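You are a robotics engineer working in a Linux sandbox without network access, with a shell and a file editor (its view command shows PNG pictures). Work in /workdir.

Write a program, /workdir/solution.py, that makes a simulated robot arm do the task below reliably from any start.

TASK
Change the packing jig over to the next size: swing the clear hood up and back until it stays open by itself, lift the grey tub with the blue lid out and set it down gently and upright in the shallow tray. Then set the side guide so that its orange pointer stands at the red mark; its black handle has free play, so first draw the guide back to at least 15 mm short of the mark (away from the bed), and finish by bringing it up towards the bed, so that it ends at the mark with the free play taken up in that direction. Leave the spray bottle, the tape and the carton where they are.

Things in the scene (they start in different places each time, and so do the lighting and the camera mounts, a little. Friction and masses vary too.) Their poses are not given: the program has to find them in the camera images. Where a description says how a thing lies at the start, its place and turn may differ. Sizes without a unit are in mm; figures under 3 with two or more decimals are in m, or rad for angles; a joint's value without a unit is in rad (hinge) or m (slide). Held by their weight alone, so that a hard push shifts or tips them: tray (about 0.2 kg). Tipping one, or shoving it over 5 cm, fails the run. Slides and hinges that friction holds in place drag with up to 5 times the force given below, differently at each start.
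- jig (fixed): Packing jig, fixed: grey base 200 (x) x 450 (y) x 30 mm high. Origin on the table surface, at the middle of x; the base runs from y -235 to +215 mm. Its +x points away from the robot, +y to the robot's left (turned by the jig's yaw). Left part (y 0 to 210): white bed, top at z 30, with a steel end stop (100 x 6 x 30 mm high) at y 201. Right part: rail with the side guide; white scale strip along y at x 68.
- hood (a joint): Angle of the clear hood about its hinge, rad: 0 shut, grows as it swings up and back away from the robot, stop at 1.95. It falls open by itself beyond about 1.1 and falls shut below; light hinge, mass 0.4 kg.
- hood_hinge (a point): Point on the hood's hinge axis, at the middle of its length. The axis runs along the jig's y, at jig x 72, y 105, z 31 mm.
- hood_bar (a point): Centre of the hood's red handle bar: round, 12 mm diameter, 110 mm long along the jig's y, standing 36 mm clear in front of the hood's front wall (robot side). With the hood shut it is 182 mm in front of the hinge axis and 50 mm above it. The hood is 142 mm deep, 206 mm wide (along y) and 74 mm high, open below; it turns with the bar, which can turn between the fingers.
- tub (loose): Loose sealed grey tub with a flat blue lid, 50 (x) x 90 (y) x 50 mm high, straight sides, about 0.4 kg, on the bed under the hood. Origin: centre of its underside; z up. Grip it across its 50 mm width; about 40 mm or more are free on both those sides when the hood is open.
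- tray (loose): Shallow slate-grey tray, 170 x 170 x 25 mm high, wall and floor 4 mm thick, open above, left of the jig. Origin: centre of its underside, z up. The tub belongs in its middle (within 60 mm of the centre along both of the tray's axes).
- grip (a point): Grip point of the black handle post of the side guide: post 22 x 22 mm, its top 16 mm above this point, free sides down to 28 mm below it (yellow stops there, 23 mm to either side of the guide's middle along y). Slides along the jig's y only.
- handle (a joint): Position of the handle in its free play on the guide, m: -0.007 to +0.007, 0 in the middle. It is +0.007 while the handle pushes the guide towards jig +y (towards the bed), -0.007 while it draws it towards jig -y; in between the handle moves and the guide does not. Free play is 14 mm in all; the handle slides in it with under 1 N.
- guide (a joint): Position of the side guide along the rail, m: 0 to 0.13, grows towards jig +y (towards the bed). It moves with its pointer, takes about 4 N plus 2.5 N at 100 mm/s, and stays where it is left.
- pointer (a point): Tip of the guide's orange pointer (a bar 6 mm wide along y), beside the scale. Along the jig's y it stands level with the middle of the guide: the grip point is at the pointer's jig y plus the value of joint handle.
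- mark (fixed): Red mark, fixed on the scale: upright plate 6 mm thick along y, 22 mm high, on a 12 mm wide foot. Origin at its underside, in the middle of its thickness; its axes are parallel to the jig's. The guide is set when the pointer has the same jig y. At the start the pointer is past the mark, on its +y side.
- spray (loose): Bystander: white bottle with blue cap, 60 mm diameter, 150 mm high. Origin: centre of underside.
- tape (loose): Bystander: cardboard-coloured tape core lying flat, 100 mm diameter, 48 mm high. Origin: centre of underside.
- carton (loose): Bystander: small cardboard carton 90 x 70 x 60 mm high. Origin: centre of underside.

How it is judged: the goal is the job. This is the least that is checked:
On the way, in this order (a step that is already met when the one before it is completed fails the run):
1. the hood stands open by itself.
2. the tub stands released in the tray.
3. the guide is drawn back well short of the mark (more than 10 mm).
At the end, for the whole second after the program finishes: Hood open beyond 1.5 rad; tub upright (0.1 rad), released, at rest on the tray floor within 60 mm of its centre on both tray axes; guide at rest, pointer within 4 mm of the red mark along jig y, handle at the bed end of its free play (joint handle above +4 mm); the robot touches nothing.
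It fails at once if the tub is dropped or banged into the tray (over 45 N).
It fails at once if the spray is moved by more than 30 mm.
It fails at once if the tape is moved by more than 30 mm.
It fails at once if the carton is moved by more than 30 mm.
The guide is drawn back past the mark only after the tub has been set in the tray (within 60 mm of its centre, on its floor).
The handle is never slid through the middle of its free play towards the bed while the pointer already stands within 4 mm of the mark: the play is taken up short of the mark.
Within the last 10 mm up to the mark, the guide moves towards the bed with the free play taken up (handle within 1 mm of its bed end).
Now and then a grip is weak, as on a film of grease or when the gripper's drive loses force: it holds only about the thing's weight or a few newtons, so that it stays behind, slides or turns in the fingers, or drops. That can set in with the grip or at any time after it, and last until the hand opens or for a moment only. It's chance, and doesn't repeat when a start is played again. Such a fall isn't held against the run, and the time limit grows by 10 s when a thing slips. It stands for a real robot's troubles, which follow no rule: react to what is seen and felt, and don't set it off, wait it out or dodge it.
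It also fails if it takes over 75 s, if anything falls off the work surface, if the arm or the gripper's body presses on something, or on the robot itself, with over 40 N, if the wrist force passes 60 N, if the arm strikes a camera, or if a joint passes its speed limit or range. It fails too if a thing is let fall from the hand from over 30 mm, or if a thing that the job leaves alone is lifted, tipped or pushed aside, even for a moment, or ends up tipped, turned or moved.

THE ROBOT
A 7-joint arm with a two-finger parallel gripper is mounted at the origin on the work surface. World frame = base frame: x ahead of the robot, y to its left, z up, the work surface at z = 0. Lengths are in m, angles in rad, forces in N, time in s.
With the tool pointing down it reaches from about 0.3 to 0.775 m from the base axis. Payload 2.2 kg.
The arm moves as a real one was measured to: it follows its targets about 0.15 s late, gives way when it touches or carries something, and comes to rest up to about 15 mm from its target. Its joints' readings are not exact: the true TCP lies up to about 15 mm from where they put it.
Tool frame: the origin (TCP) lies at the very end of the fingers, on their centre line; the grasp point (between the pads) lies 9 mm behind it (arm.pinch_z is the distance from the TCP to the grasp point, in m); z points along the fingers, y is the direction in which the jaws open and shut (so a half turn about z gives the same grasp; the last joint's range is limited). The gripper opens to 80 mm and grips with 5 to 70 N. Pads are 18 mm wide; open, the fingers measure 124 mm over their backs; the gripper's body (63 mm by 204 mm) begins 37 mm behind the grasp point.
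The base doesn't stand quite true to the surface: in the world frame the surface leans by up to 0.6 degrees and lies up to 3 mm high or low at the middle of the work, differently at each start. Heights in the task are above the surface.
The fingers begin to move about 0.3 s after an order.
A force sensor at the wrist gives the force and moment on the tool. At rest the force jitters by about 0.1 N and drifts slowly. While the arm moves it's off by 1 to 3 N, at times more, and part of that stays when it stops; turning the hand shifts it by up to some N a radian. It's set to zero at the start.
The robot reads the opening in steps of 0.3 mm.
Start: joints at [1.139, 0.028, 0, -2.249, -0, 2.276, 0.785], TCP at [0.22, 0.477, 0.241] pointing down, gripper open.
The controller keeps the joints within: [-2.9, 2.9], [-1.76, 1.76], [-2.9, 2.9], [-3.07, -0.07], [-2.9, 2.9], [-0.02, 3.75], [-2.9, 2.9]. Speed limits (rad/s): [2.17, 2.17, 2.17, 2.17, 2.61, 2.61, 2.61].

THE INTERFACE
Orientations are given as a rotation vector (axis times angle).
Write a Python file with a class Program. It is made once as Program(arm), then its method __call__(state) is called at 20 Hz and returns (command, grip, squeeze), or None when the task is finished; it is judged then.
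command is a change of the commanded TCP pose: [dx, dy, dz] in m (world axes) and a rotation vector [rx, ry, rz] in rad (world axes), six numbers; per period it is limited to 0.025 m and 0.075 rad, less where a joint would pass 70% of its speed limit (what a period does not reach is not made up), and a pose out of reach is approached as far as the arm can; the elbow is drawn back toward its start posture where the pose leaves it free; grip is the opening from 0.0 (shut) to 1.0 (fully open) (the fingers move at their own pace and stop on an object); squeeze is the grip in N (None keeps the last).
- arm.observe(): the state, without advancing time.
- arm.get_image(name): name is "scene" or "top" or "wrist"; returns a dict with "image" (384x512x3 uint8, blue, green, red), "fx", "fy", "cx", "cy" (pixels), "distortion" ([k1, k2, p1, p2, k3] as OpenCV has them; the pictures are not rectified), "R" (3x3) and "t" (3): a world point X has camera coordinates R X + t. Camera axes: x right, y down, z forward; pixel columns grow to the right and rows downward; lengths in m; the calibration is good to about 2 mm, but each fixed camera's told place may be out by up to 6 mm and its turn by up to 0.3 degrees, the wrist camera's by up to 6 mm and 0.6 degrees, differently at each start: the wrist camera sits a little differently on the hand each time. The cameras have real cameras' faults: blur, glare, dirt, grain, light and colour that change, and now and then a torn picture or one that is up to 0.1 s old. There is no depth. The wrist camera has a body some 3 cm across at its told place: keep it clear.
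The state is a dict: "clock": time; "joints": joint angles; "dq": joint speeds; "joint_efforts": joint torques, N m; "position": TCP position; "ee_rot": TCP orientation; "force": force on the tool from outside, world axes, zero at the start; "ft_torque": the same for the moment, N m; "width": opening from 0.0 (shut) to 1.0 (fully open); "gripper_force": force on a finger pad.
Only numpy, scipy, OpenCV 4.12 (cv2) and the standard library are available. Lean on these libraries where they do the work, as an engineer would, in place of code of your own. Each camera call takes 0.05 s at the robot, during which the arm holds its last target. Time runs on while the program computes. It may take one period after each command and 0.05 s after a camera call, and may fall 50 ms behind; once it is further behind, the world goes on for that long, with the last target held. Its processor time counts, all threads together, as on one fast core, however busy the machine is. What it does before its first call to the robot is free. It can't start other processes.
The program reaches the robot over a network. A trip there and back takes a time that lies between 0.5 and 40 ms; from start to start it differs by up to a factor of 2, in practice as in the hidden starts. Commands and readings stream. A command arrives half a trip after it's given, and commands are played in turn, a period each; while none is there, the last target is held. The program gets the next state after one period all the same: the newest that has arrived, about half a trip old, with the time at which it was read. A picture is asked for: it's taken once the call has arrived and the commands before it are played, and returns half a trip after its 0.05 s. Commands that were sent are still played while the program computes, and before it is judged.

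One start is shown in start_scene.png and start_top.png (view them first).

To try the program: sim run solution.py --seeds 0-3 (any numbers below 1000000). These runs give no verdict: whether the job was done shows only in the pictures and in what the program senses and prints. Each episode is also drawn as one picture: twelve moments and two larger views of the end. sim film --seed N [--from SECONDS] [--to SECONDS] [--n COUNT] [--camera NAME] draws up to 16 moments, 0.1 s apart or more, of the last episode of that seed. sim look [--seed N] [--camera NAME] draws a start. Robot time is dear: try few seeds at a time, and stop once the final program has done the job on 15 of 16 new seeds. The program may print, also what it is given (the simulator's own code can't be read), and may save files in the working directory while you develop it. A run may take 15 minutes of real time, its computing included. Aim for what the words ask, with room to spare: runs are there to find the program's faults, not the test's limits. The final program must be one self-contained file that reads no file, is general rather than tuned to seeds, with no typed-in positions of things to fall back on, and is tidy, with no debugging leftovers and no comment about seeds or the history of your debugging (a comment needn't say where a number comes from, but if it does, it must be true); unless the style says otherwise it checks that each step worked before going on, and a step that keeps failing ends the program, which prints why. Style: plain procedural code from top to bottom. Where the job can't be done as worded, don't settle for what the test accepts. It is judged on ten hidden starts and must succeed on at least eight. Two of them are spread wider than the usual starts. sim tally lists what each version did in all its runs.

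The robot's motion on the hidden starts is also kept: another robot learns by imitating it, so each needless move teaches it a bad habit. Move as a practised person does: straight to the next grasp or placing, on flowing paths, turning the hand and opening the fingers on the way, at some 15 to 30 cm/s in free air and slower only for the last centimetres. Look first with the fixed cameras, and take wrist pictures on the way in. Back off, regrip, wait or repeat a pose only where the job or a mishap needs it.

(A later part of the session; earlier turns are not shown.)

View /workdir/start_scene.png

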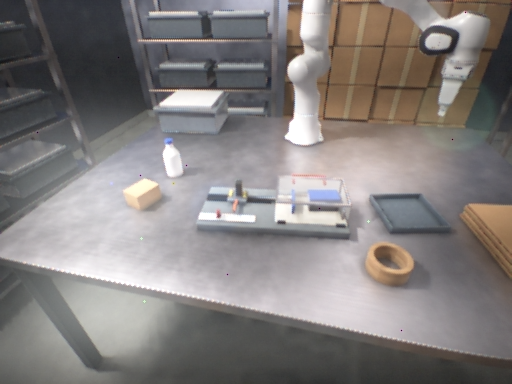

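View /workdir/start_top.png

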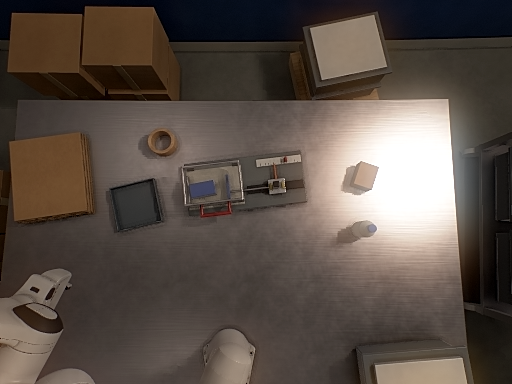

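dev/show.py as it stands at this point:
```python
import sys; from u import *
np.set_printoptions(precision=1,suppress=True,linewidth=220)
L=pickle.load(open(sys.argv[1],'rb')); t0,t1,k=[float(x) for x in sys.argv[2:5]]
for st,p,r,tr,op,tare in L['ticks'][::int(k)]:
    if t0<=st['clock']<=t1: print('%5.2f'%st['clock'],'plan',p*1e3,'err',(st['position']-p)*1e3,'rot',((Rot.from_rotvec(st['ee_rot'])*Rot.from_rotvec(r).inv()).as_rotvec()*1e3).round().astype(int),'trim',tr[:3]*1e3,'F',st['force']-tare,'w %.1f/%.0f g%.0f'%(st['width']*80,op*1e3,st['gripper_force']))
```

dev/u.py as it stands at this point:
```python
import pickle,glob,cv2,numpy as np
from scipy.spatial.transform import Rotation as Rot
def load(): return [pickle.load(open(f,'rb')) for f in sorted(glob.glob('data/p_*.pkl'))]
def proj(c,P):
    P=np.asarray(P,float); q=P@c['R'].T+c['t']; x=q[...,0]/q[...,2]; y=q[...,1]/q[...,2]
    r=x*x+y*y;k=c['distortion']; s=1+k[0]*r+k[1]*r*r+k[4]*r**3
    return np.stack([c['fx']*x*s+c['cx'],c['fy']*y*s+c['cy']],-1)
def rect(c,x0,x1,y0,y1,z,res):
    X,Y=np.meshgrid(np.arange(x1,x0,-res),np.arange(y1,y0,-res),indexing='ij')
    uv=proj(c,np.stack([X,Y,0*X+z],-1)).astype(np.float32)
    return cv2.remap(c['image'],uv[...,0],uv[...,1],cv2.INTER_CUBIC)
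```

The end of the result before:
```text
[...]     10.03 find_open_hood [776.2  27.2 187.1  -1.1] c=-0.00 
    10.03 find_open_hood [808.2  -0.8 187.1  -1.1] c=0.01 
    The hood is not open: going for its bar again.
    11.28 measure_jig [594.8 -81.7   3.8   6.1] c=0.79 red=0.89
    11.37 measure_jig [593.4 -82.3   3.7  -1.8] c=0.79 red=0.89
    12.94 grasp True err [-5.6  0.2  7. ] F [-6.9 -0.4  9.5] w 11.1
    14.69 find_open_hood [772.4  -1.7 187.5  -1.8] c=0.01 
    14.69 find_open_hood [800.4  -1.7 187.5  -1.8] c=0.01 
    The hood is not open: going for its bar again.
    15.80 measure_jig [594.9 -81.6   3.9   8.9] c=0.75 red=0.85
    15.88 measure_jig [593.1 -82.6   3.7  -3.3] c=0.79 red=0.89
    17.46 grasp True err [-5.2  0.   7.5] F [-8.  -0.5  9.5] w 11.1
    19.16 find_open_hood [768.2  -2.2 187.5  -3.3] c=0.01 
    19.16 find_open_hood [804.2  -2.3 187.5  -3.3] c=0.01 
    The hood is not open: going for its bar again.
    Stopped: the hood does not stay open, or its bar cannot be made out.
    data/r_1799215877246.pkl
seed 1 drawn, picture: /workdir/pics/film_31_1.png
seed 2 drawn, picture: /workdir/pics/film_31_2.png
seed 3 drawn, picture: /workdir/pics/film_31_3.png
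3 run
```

```bash
cd /workdir; python3 dev/show.py data/r_1799215877246.pkl 2.0 9.8 2; sim film --seed 3 --from 2.5 --to 9.5 --n 16 --camera wrist
```

```text
 2.05 plan [433.9  44.7 173.7] err [-33.   45.8  25.6] rot [  7  35 -61] trim [-0.1  0.1  0.1] F [-1.4  0.2  0.1] w 35.9/36 g0
 2.15 plan [446.   28.4 160.1] err [-35.4  39.3  32. ] rot [ 10  22 -42] trim [-0.1  0.1  0. ] F [-0.9  0.1  0.7] w 35.9/36 g0
 2.25 plan [454.3  20.8 146.9] err [-34.2  25.2  35.5] rot [ 13  15 -30] trim [ 0.   0.2 -0. ] F [0.1 0.2 0.5] w 35.9/36 g0
 2.35 plan [458.4  19.4 137.4] err [-27.8   7.6  33.4] rot [ 20  14 -26] trim [ 0.1  0.2 -0.1] F [ 0.5 -0.8  0.1] w 35.9/36 g0
 2.61 plan [462.9  20.6 128.5] err [-14.4   2.4  15.9] rot [12 21 -4] trim [ 0.5  0.1 -0.3] F [ 0.4  0.4 -1.3] w 35.9/36 g0
 2.71 plan [467.9  21.8 117.9] err [-16.7   3.9  23.2] rot [ 7 21  2] trim [ 1.  -0.4 -0.6] F [ 0.2  1.2 -0.7] w 35.9/36 g0
 2.81 plan [472.7  22.6 107.1] err [-19.8   0.4  32.9] rot [14 20  4] trim [ 1.3 -0.5 -0.9] F [ 0.  -0.6 -0.3] w 35.9/36 g0
 2.91 plan [477.2  23.2  96.3] err [-22.2   0.3  43. ] rot [24 16 12] trim [ 1.6 -0.5 -1.3] F [-0.5 -0.6 -0.3] w 35.9/36 g0
 3.01 plan [480.8  23.5  87.2] err [-22.9   3.8  48.8] rot [31 10 17] trim [ 2.  -0.7 -2.2] F [-0.5 -0.   0.6] w 35.9/36 g0
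 3.11 plan [482.6  23.5  82.4] err [-21.3   5.7  45.9] rot [30  7 18] trim [ 2.6 -0.9 -3.5] F [-1.2  0.6  0.2] w 35.9/36 g0
 3.21 plan [484.3  23.6  77.8] err [-19.3   5.3  38.7] rot [22 10 16] trim [ 3.  -1.1 -4.2] F [-0.4 -0.2 -0.1] w 35.9/36 g0
 3.31 plan [485.4  23.6  74.9] err [-16.7   3.4  29.7] rot [14 16 12] trim [ 3.3 -1.2 -4.8] F [ 0.2 -0.6 -0.5] w 35.9/36 g0
 3.41 plan [485.4  23.6  74.9] err [-13.3   2.1  21.1] rot [11 19  9] trim [ 3.9 -1.3 -5.6] F [-0.1 -0.1 -0.6] w 35.9/0 g0
 3.51 plan [485.4  23.6  74.9] err [-10.7   1.4  16. ] rot [11 18  4] trim [ 5.  -1.4 -7.2] F [-0.1  0.1 -0.3] w 35.9/0 g0
 3.61 plan [485.4  23.6  74.9] err [-9.1  1.  14.2] rot [13 17  0] trim [  6.8  -1.6 -10. ] F [-0.2 -0.1 -0.4] w 35.9/0 g0
 3.71 plan [485.4  23.6  74.9] err [-8.   1.2 14.2] rot [12 14  4] trim [  8.4  -1.9 -13.4] F [0. 0. 0.] w 35.3/0 g0
 3.81 plan [485.4  23.6  74.9] err [-7.1  1.2 13.7] rot [ 9 11 13] trim [  9.6  -2.2 -16.7] F [0.2 0.3 0.2] w 27.7/0 g0
 3.91 plan [485.4  23.6  74.9] err [-6.1  0.4 11.5] rot [ 5 10 20] trim [ 10.5  -2.3 -19.1] F [0.1 0.2 0.3] w 17.8/0 g0
 4.01 plan [485.4  23.6  74.9] err [-2.2  0.2 11.2] rot [ 0 -1 21] trim [ 10.9  -2.3 -20.8] F [-13.3  -0.1  17.6] w 8.6/0 g27
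 4.11 plan [485.9  23.6  76.6] err [-2.8  0.2  9.4] rot [ 1 -4 19] trim [ 10.4  -2.3 -23. ] F [-8.4  0.1 12.8] w 8.0/0 g25
 4.21 plan [487.6  23.6  82.3] err [-4.6  0.2  3.6] rot [ 1 -5 18] trim [  8.6  -2.4 -24.4] F [-9.2  0.1 14.6] w 8.0/0 g25
 4.31 plan [492.3  23.6  95.1] err [-9.2  0.2 -9.3] rot [ 1 -6 15] trim [  7.2  -2.4 -24.6] F [-8.5 -1.4 13.8] w 8.0/0 g25
 4.41 plan [499.6  23.7 111.3] err [-16.4   0.  -25.2] rot [ 1 -7 12] trim [  6.   -2.4 -23.3] F [-11.3   2.4  10.2] w 8.0/0 g24
 4.51 plan [508.5  23.7 126.7] err [-25.1  -0.1 -40. ] rot [-6 -4 11] trim [  5.6  -2.2 -21.4] F [-8.9  4.7 -0.3] w 8.0/0 g21
 4.61 plan [518.8  23.7 141.2] err [-34.1  -0.  -50.2] rot [-15   5  12] trim [  5.   -2.  -19.3] F [-15.1   3.8   0.7] w 7.6/0 g22
 4.71 plan [530.4  23.8 154.7] err [-41.9   0.1 -51.3] rot [-18  10  13] trim [  3.9  -2.  -16.9] F [-20.4   1.1   4. ] w 7.6/0 g23
 4.81 plan [543.3  23.8 167. ] err [-47.1   0.2 -44.1] rot [-13   5  12] trim [  2.6  -2.  -14.4] F [-21.8  -1.1   6.1] w 6.4/0 g22
 4.91 plan [543.3  23.8 167. ] err [-35.5   0.2 -21. ] rot [-1 -7 11] trim [  2.6  -2.  -14.4] F [-16.3  -0.    6.6] w 3.2/36 g9
 5.01 plan [543.3  23.8 167. ] err [-16.8  -0.1   2.7] rot [  6 -31  11] trim [  2.6  -2.  -14.4] F [ 2.  -0.1  2.7] w 0.3/36 g0
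 5.11 plan [543.3  23.8 167. ] err [-6.8 -0.4 11.8] rot [  6 -35   8] trim [  2.6  -2.  -14.4] F [ 1.9 -1.   1.6] w 0.3/36 g0
 5.21 plan [543.3  23.8 167. ] err [-7.2 -0.1  9.1] rot [  0 -28   8] trim [  2.6  -2.  -14.4] F [-0.1 -0.5 -0. ] w 1.3/36 g0
 5.31 plan [543.3  23.8 167. ] err [-8.3 -0.   5.1] rot [ -6 -21   8] trim [  2.6  -2.  -14.4] F [ 0.3 -0.3 -0.6] w 8.9/36 g0
 5.41 plan [543.3  23.8 167. ] err [-8.8  0.   3.2] rot [ -8 -17   7] trim [  2.6  -2.  -14.4] F [ 0.1 -0.1 -0.3] w 18.4/36 g0
 5.67 plan [542.1  23.8 169.9] err [-7.1 -1.1 -0.1] rot [ -9 -16   4] trim [  4.5  -1.7 -15. ] F [ 0.1 -0.2  0.1] w 35.6/36 g0
 5.77 plan [536.6  23.7 177.2] err [-1.4 -1.1 -7.4] rot [ -9 -16   3] trim [  5.8  -1.5 -15.5] F [-0.1 -0.2 -0. ] w 35.9/36 g0
 5.87 plan [524.8  23.5 180.7] err [ 11.5  -0.4 -10.1] rot [-10 -18   0] trim [  6.2  -1.5 -15.4] F [-0.1  0.1 -0.3] w 35.9/36 g0
 5.97 plan [507.9  23.3 175.4] err [29.2  0.1 -2.6] rot [-14 -17  -7] trim [  6.   -1.4 -14.7] F [ 0.1  0.1 -0.6] w 35.9/36 g0
 6.07 plan [488.7  23.2 163. ] err [45.3  0.3 13.1] rot [-18 -14 -16] trim [  5.5  -1.3 -13.5] F [ 1.6 -0.2  0.9] w 35.9/36 g0
 6.17 plan [474.2  23.1 150.9] err [46.2 -1.  22.8] rot [-19  -1 -18] trim [  4.9  -1.1 -12.1] F [ 1.3 -0.8  1.3] w 35.9/36 g0
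 6.27 plan [464.8  23.  142.3] err [32.4 -2.4 21.4] rot [-18  25 -12] trim [  4.3  -1.  -10.7] F [-0.4  0.8  0.1] w 35.9/36 g0
 6.37 plan [463.5  23.1 135.5] err [12.3 -2.7 17.5] rot [-16  35  -4] trim [ 3.8 -0.8 -9.5] F [-0.9  0.6 -0.7] w 35.9/36 g0
 6.62 plan [467.8  23.2 124.8] err [-12.3  -1.2  16.9] rot [-13  27   6] trim [ 4.6 -0.7 -9.7] F [0.5 0.3 0.2] w 35.9/36 g0
 6.72 plan [472.2  23.4 113.9] err [-15.9  -0.9  28.4] rot [-9 24  9] trim [ 4.7 -0.7 -9.6] F [0.2 0.  0.2] w 35.9/36 g0
 6.83 plan [476.4  23.5 102.9] err [-19.2   1.1  37.4] rot [ 6 20  3] trim [ 4.8 -0.7 -9.5] F [ 0.1 -0.3  0.6] w 35.9/36 g0
 6.92 plan [480.5  23.5  92.1] err [-22.6   3.5  40.4] rot [12 18  6] trim [ 5.  -0.7 -9.6] F [-0.1  0.   0.6] w 35.9/36 g0
 7.03 plan [482.8  23.5  85.8] err [-22.3   3.9  35.5] rot [10 18  2] trim [ 5.3 -0.9 -9.7] F [ 0.5 -0.5 -0.1] w 35.9/36 g0
 7.12 plan [484.5  23.5  81.2] err [-19.5   2.9  27.6] rot [ 6 19 -6] trim [ 5.4 -0.9 -9.5] F [ 0.6  0.  -1.1] w 35.9/36 g0
 7.22 plan [486.1  23.5  76.8] err [-16.4   1.3  20.9] rot [  2  21 -10] trim [ 5.6 -0.9 -9.5] F [ 0.6 -0.1 -0.9] w 35.9/36 g0
 7.33 plan [486.4  23.5  76. ] err [-12.9   0.4  14.2] rot [  1  21 -12] trim [ 6.2 -0.9 -9.9] F [ 0.1 -0.6 -0.4] w 35.9/0 g0
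 7.42 plan [486.4  23.5  76. ] err [-10.3   0.5   9.9] rot [  1  19 -13] trim [  7.3  -1.  -10.8] F [ 0.2  0.2 -0.5] w 35.9/0 g0
 7.53 plan [486.4  23.5  76. ] err [-8.5  0.7  7.7] rot [  1  18 -13] trim [  9.   -1.1 -12.2] F [ 0.4 -0.2 -0.6] w 35.9/0 g0
 7.62 plan [486.4  23.5  76. ] err [-7.3  0.7  7.3] rot [  2  16 -14] trim [ 10.6  -1.3 -13.8] F [ 0.2 -0.1 -0.2] w 35.9/0 g0
 7.72 plan [486.4  23.5  76. ] err [-6.1  0.7  7.1] rot [  3  14 -14] trim [ 11.3  -1.4 -15.8] F [ 0.  -0.1 -0. ] w 32.1/0 g0
 7.83 plan [486.4  23.5  76. ] err [-4.9  0.6  6.4] rot [  3  12 -15] trim [ 11.9  -1.6 -17.4] F [ 0.  -0.1  0.1] w 22.9/0 g0
 7.92 plan [486.4  23.5  76. ] err [-3.2  0.3  5.3] rot [  2   6 -12] trim [ 12.4  -1.7 -18.6] F [1.4 0.3 2.8] w 13.0/0 g1
 8.03 plan [486.9  23.5  77.7] err [-2.9  0.3  3.7] rot [ 2  3 -9] trim [ 11.9  -1.7 -19.6] F [-7.9  0.1 10.5] w 11.1/0 g25
 8.12 plan [488.6  23.5  83.4] err [-4.7  0.3 -2. ] rot [ 2  2 -6] trim [ 10.7  -1.7 -20.2] F [-8.   0.1 10.9] w 11.1/0 g25
 8.22 plan [493.3  23.5  96.3] err [ -9.3   0.3 -14.9] rot [ 1  2 -3] trim [  9.6  -1.7 -20.1] F [-9.1 -0.  11.2] w 11.1/0 g25
 8.32 plan [500.6  23.5 112.4] err [-16.5   0.4 -30.7] rot [ 1  1 -3] trim [  9.2  -1.7 -19.1] F [-6.4 -0.8  2.2] w 11.1/0 g25
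 8.43 plan [509.5  23.5 127.8] err [-24.8   0.2 -44.7] rot [ 0  0 -1] trim [  8.8  -1.7 -17.6] F [-11.6   1.4  -0.8] w 11.1/0 g25
 8.53 plan [519.8  23.5 142.3] err [-33.    0.3 -51.9] rot [-2  1  4] trim [  8.1  -1.7 -15.8] F [-15.5   1.5  -0.6] w 11.1/0 g25
 8.62 plan [531.4  23.5 155.8] err [-39.5   0.3 -49.9] rot [-5  5 13] trim [  7.   -1.7 -13.8] F [-18.7   0.6   2.8] w 11.1/0 g25
 8.72 plan [544.3  23.5 168.1] err [-42.4   0.3 -39.6] rot [-2 -1 17] trim [  6.3  -1.7 -12.2] F [-12.6  -0.1   1.6] w 11.1/0 g25
 8.82 plan [558.2  23.5 179.2] err [-41.3   0.3 -25.9] rot [  2 -17  18] trim [  6.3  -1.7 -11.2] F [-6.3  0.5  0.9] w 10.5/0 g25
 8.93 plan [573.1  23.4 188.9] err [-39.8   0.2 -16. ] rot [  4 -29  18] trim [  6.6  -1.7 -10.9] F [-2.6 -0.5  1.4] w 10.2/0 g24
 9.03 plan [588.9  23.4 197.2] err [-41.6   0.3 -10.9] rot [  4 -33  18] trim [  6.6  -1.7 -10.8] F [ 0.8 -0.6 -2.3] w 9.5/0 g23
 9.12 plan [605.4  23.4 203.9] err [-44.4   0.2  -7. ] rot [  4 -34  17] trim [  6.7  -1.7 -10.8] F [-0.1 -1.  -2.3] w 8.9/0 g22
 9.22 plan [622.4  23.4 209. ] err [-46.7   0.2  -2.8] rot [  3 -36  16] trim [  6.6  -1.7 -10.8] F [-0.3  0.6 -2. ] w 8.3/0 g20
 9.32 plan [639.9  23.4 212.5] err [-48.3   0.3   1.7] rot [  0 -37  16] trim [  6.5  -1.7 -10.8] F [-1.1 -0.6 -0.4] w 7.6/0 g19
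 9.43 plan [648.7  23.4 213.7] err [-39.7   0.3   9.4] rot [ -3 -44  15] trim [  6.4  -1.7 -10.7] F [-0.9  0.4  1.8] w 2.5/36 g0
 9.53 plan [648.7  23.4 213.7] err [-23.5  -0.1  14.3] rot [ -6 -42  14] trim [  6.4  -1.7 -10.7] F [-1.4  0.2  4.3] w 0.3/36 g2
 9.62 plan [648.7  23.4 213.7] err [-8.6  0.  16.8] rot [ -9 -46  15] trim [  6.4  -1.7 -10.7] F [0.2 0.7 8.3] w 0.3/36 g4
 9.72 plan [648.7  23.4 213.7] err [-1.2  0.1 17.7] rot [-10 -50  15] trim [  6.4  -1.7 -10.7] F [0.3 0.6 9. ] w 0.3/36 g5
picture: /workdir/pics/part_0_3.png
```

```bash
cd /workdir; cat > dev/q.py <<'E'
import sys; from u import *
np.set_printoptions(precision=2,suppress=True,linewidth=220)
L=pickle.load(open(sys.argv[1],'rb')); t0,t1,k=[float(x) for x in sys.argv[2:5]]
for st,p,r,tr,op,tare in L['ticks'][::int(k)]:
    if t0<=st['clock']<=t1: print('%5.2f'%st['clock'],st['joints'],st['dq'])
E
python3 dev/q.py data/r_1799215877246.pkl 0 8 3; echo; python3 dev/q.py data/r_1799215880111.pkl 0 23 8
```

```text
 0.00 [ 1.14  0.03  0.   -2.25  0.    2.28  0.79] [ 0.  0. -0. -0.  0. -0. -0.]
 0.30 [ 1.14  0.03  0.   -2.25 -0.    2.28  0.79] [ 0. -0. -0.  0. -0.  0.  0.]
 0.45 [ 1.14  0.03 -0.   -2.25 -0.    2.28  0.79] [-0.04 -0.   -0.04 -0.06  0.   -0.   -0.01]
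 0.60 [ 1.12  0.02 -0.02 -2.27 -0.    2.28  0.76] [-0.16 -0.17 -0.16 -0.28 -0.04  0.   -0.29]
 0.75 [ 1.09 -0.02 -0.05 -2.33 -0.02  2.28  0.7 ] [-0.26 -0.4  -0.23 -0.5  -0.19  0.06 -0.46]
 0.90 [ 1.05 -0.09 -0.08 -2.42 -0.06  2.3   0.63] [-0.27 -0.48 -0.21 -0.59 -0.32  0.2  -0.48]
 1.05 [ 1.01 -0.16 -0.11 -2.51 -0.11  2.33  0.56] [-0.3  -0.44 -0.2  -0.57 -0.43  0.28 -0.49]
 1.20 [ 0.96 -0.22 -0.14 -2.59 -0.18  2.38  0.48] [-0.37 -0.37 -0.21 -0.51 -0.49  0.35 -0.54]
 1.35 [ 0.9  -0.27 -0.17 -2.66 -0.26  2.44  0.4 ] [-0.45 -0.31 -0.23 -0.46 -0.53  0.41 -0.59]
 1.50 [ 0.82 -0.31 -0.21 -2.72 -0.34  2.51  0.31] [-0.51 -0.23 -0.25 -0.4  -0.54  0.48 -0.64]
 1.65 [ 0.74 -0.34 -0.25 -2.78 -0.42  2.58  0.21] [-0.54 -0.11 -0.3  -0.31 -0.52  0.55 -0.69]
 1.80 [ 0.66 -0.35 -0.3  -2.82 -0.49  2.67  0.1 ] [-0.51  0.   -0.38 -0.21 -0.45  0.58 -0.72]
 1.95 [ 0.59 -0.34 -0.37 -2.84 -0.55  2.76 -0.01] [-0.42  0.12 -0.46 -0.1  -0.29  0.58 -0.77]
 2.10 [ 0.54 -0.31 -0.44 -2.85 -0.57  2.85 -0.13] [-0.24  0.36 -0.54  0.   -0.    0.64 -0.86]
 2.25 [ 0.53 -0.23 -0.53 -2.84 -0.55  2.94 -0.27] [ 0.03  0.59 -0.59  0.12  0.62  0.64 -1.12]
 2.40 [ 0.58 -0.13 -0.62 -2.81 -0.37  3.03 -0.48] [ 0.65  0.69 -0.57  0.16  1.62  0.5  -1.49]
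 2.71 [ 0.73  0.   -0.67 -2.77 -0.03  3.1  -0.73] [ 0.14  0.13 -0.    0.05  0.71  0.07 -0.45]
 2.86 [ 0.73  0.02 -0.65 -2.76  0.17  3.11 -0.89] [-0.09  0.11  0.43  0.1   1.72  0.02 -1.36]
 3.01 [ 0.66  0.05 -0.52 -2.74  0.44  3.12 -1.09] [-0.88  0.32  1.29  0.23  1.7   0.12 -1.27]
 3.16 [ 0.5   0.11 -0.3  -2.7   0.65  3.15 -1.25] [-1.2   0.5   1.38  0.29  0.91  0.22 -0.73]
 3.31 [ 0.34  0.18 -0.14 -2.66  0.71  3.18 -1.31] [-0.82  0.4   0.81  0.21  0.15  0.2  -0.16]
 3.46 [ 0.24  0.23 -0.05 -2.64  0.72  3.21 -1.32] [-0.5   0.21  0.48  0.12 -0.    0.14 -0.01]
 3.61 [ 0.2   0.24 -0.   -2.62  0.72  3.22 -1.32] [-0.18  0.04  0.17  0.03 -0.01  0.05  0.  ]
 3.76 [ 0.17  0.25  0.02 -2.62  0.71  3.23 -1.32] [-0.19  0.03  0.16  0.   -0.14  0.06  0.  ]
 3.91 [ 0.14  0.26  0.05 -2.62  0.68  3.24 -1.31] [-0.22  0.12  0.17  0.02 -0.2   0.11  0.09]
 4.06 [ 0.12  0.27  0.07 -2.62  0.65  3.26 -1.29] [-0.12 -0.    0.09 -0.03 -0.16  0.06  0.14]
 4.21 [ 0.1   0.27  0.08 -2.62  0.63  3.27 -1.27] [-0.05  0.    0.02 -0.03 -0.19  0.04  0.18]
 4.36 [ 0.1   0.27  0.07 -2.63  0.6   3.27 -1.24] [ 0.   -0.   -0.03 -0.01 -0.14 -0.01  0.14]
 4.51 [ 0.15  0.27  0.02 -2.63  0.58  3.26 -1.22] [ 0.86 -0.05 -0.86  0.01 -0.18 -0.22  0.24]
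 4.66 [ 0.34  0.24 -0.17 -2.62  0.53  3.2  -1.16] [ 1.39 -0.31 -1.5   0.01 -0.51 -0.5   0.5 ]
 4.81 [ 0.52  0.18 -0.38 -2.62  0.41  3.12 -1.06] [ 0.96 -0.48 -1.25  0.1  -0.99 -0.56  0.77]
 4.96 [ 0.61  0.11 -0.52 -2.58  0.27  3.04 -0.96] [ 0.25 -0.26 -0.49  0.47 -0.82 -0.39  0.59]
 5.11 [ 0.62  0.11 -0.54 -2.53  0.21  3.   -0.91] [-0.01  0.04 -0.01  0.1  -0.15 -0.12  0.15]
 5.26 [ 0.62  0.12 -0.54 -2.53  0.19  3.   -0.89] [-0.05  0.09  0.05 -0.   -0.11 -0.    0.11]
 5.41 [ 0.6   0.12 -0.53 -2.53  0.17  3.   -0.87] [-0.14  0.    0.13  0.   -0.12  0.    0.1 ]
 5.72 [ 0.56  0.12 -0.49 -2.52  0.15  3.   -0.85] [-0.04 -0.    0.03  0.   -0.01  0.    0.01]
 5.87 [ 0.55  0.12 -0.48 -2.52  0.14  2.99 -0.84] [-0.08 -0.    0.05  0.05 -0.22 -0.04  0.17]
 6.02 [ 0.54  0.11 -0.48 -2.52  0.08  2.98 -0.79] [-0.07 -0.18 -0.   -0.07 -0.55 -0.12  0.43]
 6.17 [ 0.53  0.07 -0.48 -2.56 -0.    2.98 -0.74] [-0.14 -0.33  0.05 -0.53 -0.48  0.    0.28]
 6.32 [ 0.5   0.03 -0.46 -2.66 -0.06  3.   -0.71] [-0.2  -0.21  0.14 -0.64 -0.31  0.37  0.16]
 6.62 [ 0.46  0.01 -0.43 -2.75 -0.12  3.08 -0.67] [-0.04 -0.01  0.03  0.   -0.02  0.04  0.02]
 6.78 [ 0.45  0.01 -0.41 -2.75 -0.08  3.09 -0.68] [-0.15  0.1   0.37  0.    0.99  0.14 -0.57]
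 6.92 [ 0.39  0.05 -0.31 -2.75  0.09  3.13 -0.79] [-0.62  0.39  0.85  0.08  0.85  0.31 -0.56]
 7.08 [ 0.29  0.12 -0.19 -2.73  0.16  3.18 -0.83] [-0.6   0.52  0.63  0.2   0.18  0.3  -0.06]
 7.22 [ 0.22  0.19 -0.12 -2.7   0.16  3.22 -0.83] [-0.31  0.4   0.28  0.19 -0.    0.2   0.  ]
 7.38 [ 0.19  0.23 -0.09 -2.68  0.16  3.24 -0.83] [-0.15  0.19  0.15  0.11 -0.    0.1   0.  ]
 7.53 [ 0.17  0.25 -0.08 -2.66  0.16  3.25 -0.83] [-0.06  0.06  0.05  0.04 -0.    0.04 -0.  ]
 7.67 [ 0.17  0.26 -0.07 -2.66  0.16  3.25 -0.83] [-0.05  0.03  0.05  0.03 -0.    0.03 -0.  ]
 7.83 [ 0.16  0.27 -0.06 -2.65  0.16  3.26 -0.83] [-0.07  0.07  0.06  0.03 -0.03  0.05  0.  ]
 7.97 [ 0.15  0.27 -0.05 -2.65  0.16  3.27 -0.83] [-0.06  0.    0.04 -0.02 -0.05  0.05 -0.  ]

 0.00 [ 1.14  0.03  0.   -2.25  0.    2.28  0.79] [-0.  0.  0.  0.  0.  0.  0.]
 0.57 [ 1.13  0.03 -0.01 -2.26 -0.    2.28  0.78] [-0.11 -0.04 -0.12 -0.14  0.    0.   -0.2 ]
 0.97 [ 1.04 -0.08 -0.09 -2.41 -0.08  2.32  0.59] [-0.28 -0.39 -0.21 -0.52 -0.38  0.28 -0.56]
 1.37 [ 0.9  -0.2  -0.18 -2.6  -0.27  2.48  0.35] [-0.41 -0.19 -0.25 -0.4  -0.53  0.53 -0.67]
 1.77 [ 0.72 -0.22 -0.29 -2.72 -0.45  2.73  0.06] [-0.45  0.05 -0.32 -0.19 -0.29  0.63 -0.8 ]
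 2.17 [ 0.61 -0.08 -0.43 -2.73 -0.37  2.98 -0.33] [-0.06  0.64 -0.15  0.14  1.15  0.56 -1.3 ]
 2.75 [ 0.5   0.13 -0.29 -2.65 -0.01  3.11 -0.64] [-0.62  0.24  0.58  0.11  0.39  0.14 -0.43]
 3.15 [ 0.33  0.29 -0.13 -2.58  0.03  3.19 -0.7 ] [-0.14  0.31  0.13  0.17  0.    0.15 -0.  ]
 3.55 [ 0.31  0.33 -0.11 -2.55  0.03  3.22 -0.7 ] [-0.   -0.    0.    0.01  0.    0.01 -0.  ]
 3.95 [ 0.31  0.33 -0.11 -2.55  0.03  3.22 -0.7 ] [ 0.  0. -0.  0. -0.  0. -0.]
 4.35 [ 0.31  0.32 -0.11 -2.55  0.03  3.21 -0.7 ] [ 0.   -0.25 -0.02  0.01 -0.   -0.21 -0.02]
 4.75 [ 0.33  0.19 -0.14 -2.45  0.02  3.02 -0.7 ] [-0.   -0.09 -0.03  0.4  -0.03 -0.48 -0.  ]
 5.15 [ 0.32  0.21 -0.15 -2.26  0.02  2.85 -0.71] [-0.03  0.2   0.01  0.57  0.   -0.38 -0.03]
 5.55 [ 0.29  0.34 -0.12 -2.01  0.02  2.72 -0.72] [-0.1   0.42  0.07  0.71 -0.   -0.29 -0.02]
 5.95 [ 0.25  0.54 -0.09 -1.7   0.02  2.63 -0.73] [-0.09  0.58  0.06  0.82  0.01 -0.21 -0.01]
 6.35 [ 0.22  0.72 -0.08 -1.45  0.02  2.57 -0.73] [-0.04  0.24  0.03  0.33 -0.   -0.1  -0.  ]
 6.75 [ 0.21  0.75 -0.07 -1.41  0.02  2.53 -0.73] [-0.03  0.    0.02  0.01  0.   -0.13 -0.01]
 7.24 [ 0.2   0.75 -0.06 -1.4   0.02  2.5  -0.73] [-0.   -0.06  0.01  0.01 -0.   -0.06 -0.  ]
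 7.64 [ 0.21  0.57 -0.04 -1.55  0.02  2.35 -0.73] [ 0.09 -0.7   0.05 -0.8   0.   -0.54  0.  ]
 8.04 [ 0.24  0.39 -0.02 -1.85  0.02  2.24 -0.71] [ 0.04 -0.08  0.04 -0.59  0.    0.    0.06]
 8.54 [ 0.24  0.44 -0.01 -1.95  0.02  2.35 -0.71] [-0.    0.06  0.   -0.   -0.    0.09  0.  ]
 8.94 [ 0.24  0.53 -0.01 -1.95  0.02  2.45 -0.71] [ 0.    0.27 -0.    0.    0.    0.28  0.  ]
 9.34 [ 0.24  0.58 -0.01 -1.95  0.02  2.51 -0.71] [-0.    0.02  0.    0.02 -0.    0.03  0.02]
 9.74 [ 0.24  0.58 -0.01 -1.94  0.02  2.52 -0.69] [ 0.    0.01 -0.   -0.   -0.    0.04  0.04]
10.14 [ 0.24  0.58 -0.01 -1.94  0.02  2.52 -0.68] [ 0.    0.   -0.    0.01  0.   -0.    0.02]
10.54 [ 0.24  0.52 -0.01 -1.94  0.02  2.49 -0.68] [ 0.02 -0.29  0.03  0.   -0.   -0.29  0.07]
10.94 [ 0.35  0.47  0.02 -1.95  0.01  2.45 -0.53] [ 0.37 -0.    0.05 -0.   -0.06 -0.    0.45]
11.34 [ 0.48  0.47  0.05 -1.94 -0.02  2.44 -0.36] [ 0.33  0.02  0.05  0.1  -0.05 -0.07  0.41]
11.74 [ 0.6   0.55  0.06 -1.86 -0.03  2.43 -0.22] [ 0.16  0.31  0.    0.2  -0.03  0.    0.18]
12.14 [ 0.61  0.67  0.04 -1.82 -0.04  2.47 -0.21] [ 0.    0.23 -0.    0.1   0.    0.14  0.  ]
12.54 [ 0.61  0.71  0.04 -1.8  -0.04  2.49 -0.21] [ 0.01  0.01 -0.01  0.03 -0.01  0.02 -0.02]
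12.94 [ 0.61  0.71  0.04 -1.8  -0.04  2.5  -0.21] [ 0.03  0.05 -0.02  0.02  0.    0.08 -0.  ]
13.44 [ 0.62  0.72  0.03 -1.78 -0.04  2.51 -0.21] [ 0.   -0.04 -0.    0.08 -0.   -0.    0.  ]
13.84 [ 0.62  0.58  0.03 -1.78 -0.04  2.41 -0.21] [ 0.   -0.43 -0.04 -0.06  0.   -0.4  -0.  ]
14.24 [ 0.54  0.43 -0.02 -1.91 -0.04  2.37 -0.31] [-0.38 -0.36 -0.08 -0.42  0.02  0.   -0.46]
14.64 [ 0.41  0.32 -0.06 -2.04 -0.02  2.37 -0.5 ] [-0.34 -0.17 -0.13 -0.22  0.05  0.   -0.5 ]
15.04 [ 0.27  0.29 -0.11 -2.09  0.01  2.38 -0.7 ] [-0.37 -0.01 -0.11 -0.03  0.06  0.03 -0.52]
15.44 [ 0.12  0.29 -0.15 -2.09  0.04  2.39 -0.91] [-0.4   0.05 -0.07  0.03  0.08  0.04 -0.52]
15.93 [-0.05  0.41 -0.16 -2.    0.07  2.41 -1.11] [-0.09  0.27  0.04  0.12  0.04  0.12 -0.1 ]
16.33 [-0.06  0.47 -0.14 -1.98  0.08  2.46 -1.12] [-0.1   0.25  0.08  0.03  0.01  0.22 -0.03]
16.73 [-0.09  0.55 -0.11 -1.96  0.08  2.51 -1.12] [-0.05  0.06  0.05  0.04  0.    0.03 -0.  ]
17.13 [-0.11  0.55 -0.09 -1.95  0.08  2.51 -1.13] [-0.05 -0.    0.05  0.01 -0.   -0.   -0.02]
17.53 [-0.13  0.56 -0.08 -1.95  0.08  2.51 -1.14] [-0.03  0.    0.02  0.    0.    0.   -0.02]
17.93 [-0.16  0.56 -0.06 -1.93  0.08  2.5  -1.16] [-0.08  0.03  0.03  0.06 -0.   -0.05 -0.06]
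18.33 [-0.21  0.59 -0.06 -1.88  0.08  2.48 -1.21] [-0.13  0.07  0.01  0.13  0.   -0.07 -0.12]
18.73 [-0.26  0.62 -0.05 -1.83  0.07  2.45 -1.24] [-0.09  0.05  0.01  0.1  -0.03 -0.05 -0.06]
19.23 [-0.28  0.63 -0.05 -1.82  0.06  2.44 -1.25] [-0.   -0.    0.    0.   -0.02  0.    0.  ]
19.62 [-0.28  0.62 -0.04 -1.82  0.05  2.44 -1.24] [ 0.02 -0.04  0.05 -0.06 -0.04  0.    0.09]
20.02 [-0.26  0.61 -0.04 -1.84  0.03  2.44 -1.21] [ 0.06 -0.03  0.   -0.06 -0.02  0.02  0.07]
20.43 [-0.23  0.59 -0.03 -1.87  0.02  2.46 -1.18] [ 0.02 -0.02  0.01 -0.04  0.    0.03  0.03]
20.92 [-0.23  0.59 -0.03 -1.88  0.02  2.47 -1.18] [-0.    0.    0.01 -0.02 -0.02 -0.01  0.04]
21.32 [-0.23  0.59 -0.03 -1.88  0.02  2.47 -1.18] [-0.  0.  0.  0. -0. -0.  0.]
21.72 [-0.23  0.54 -0.03 -1.88  0.02  2.45 -1.18] [-0.   -0.31  0.    0.    0.   -0.26  0.  ]
```

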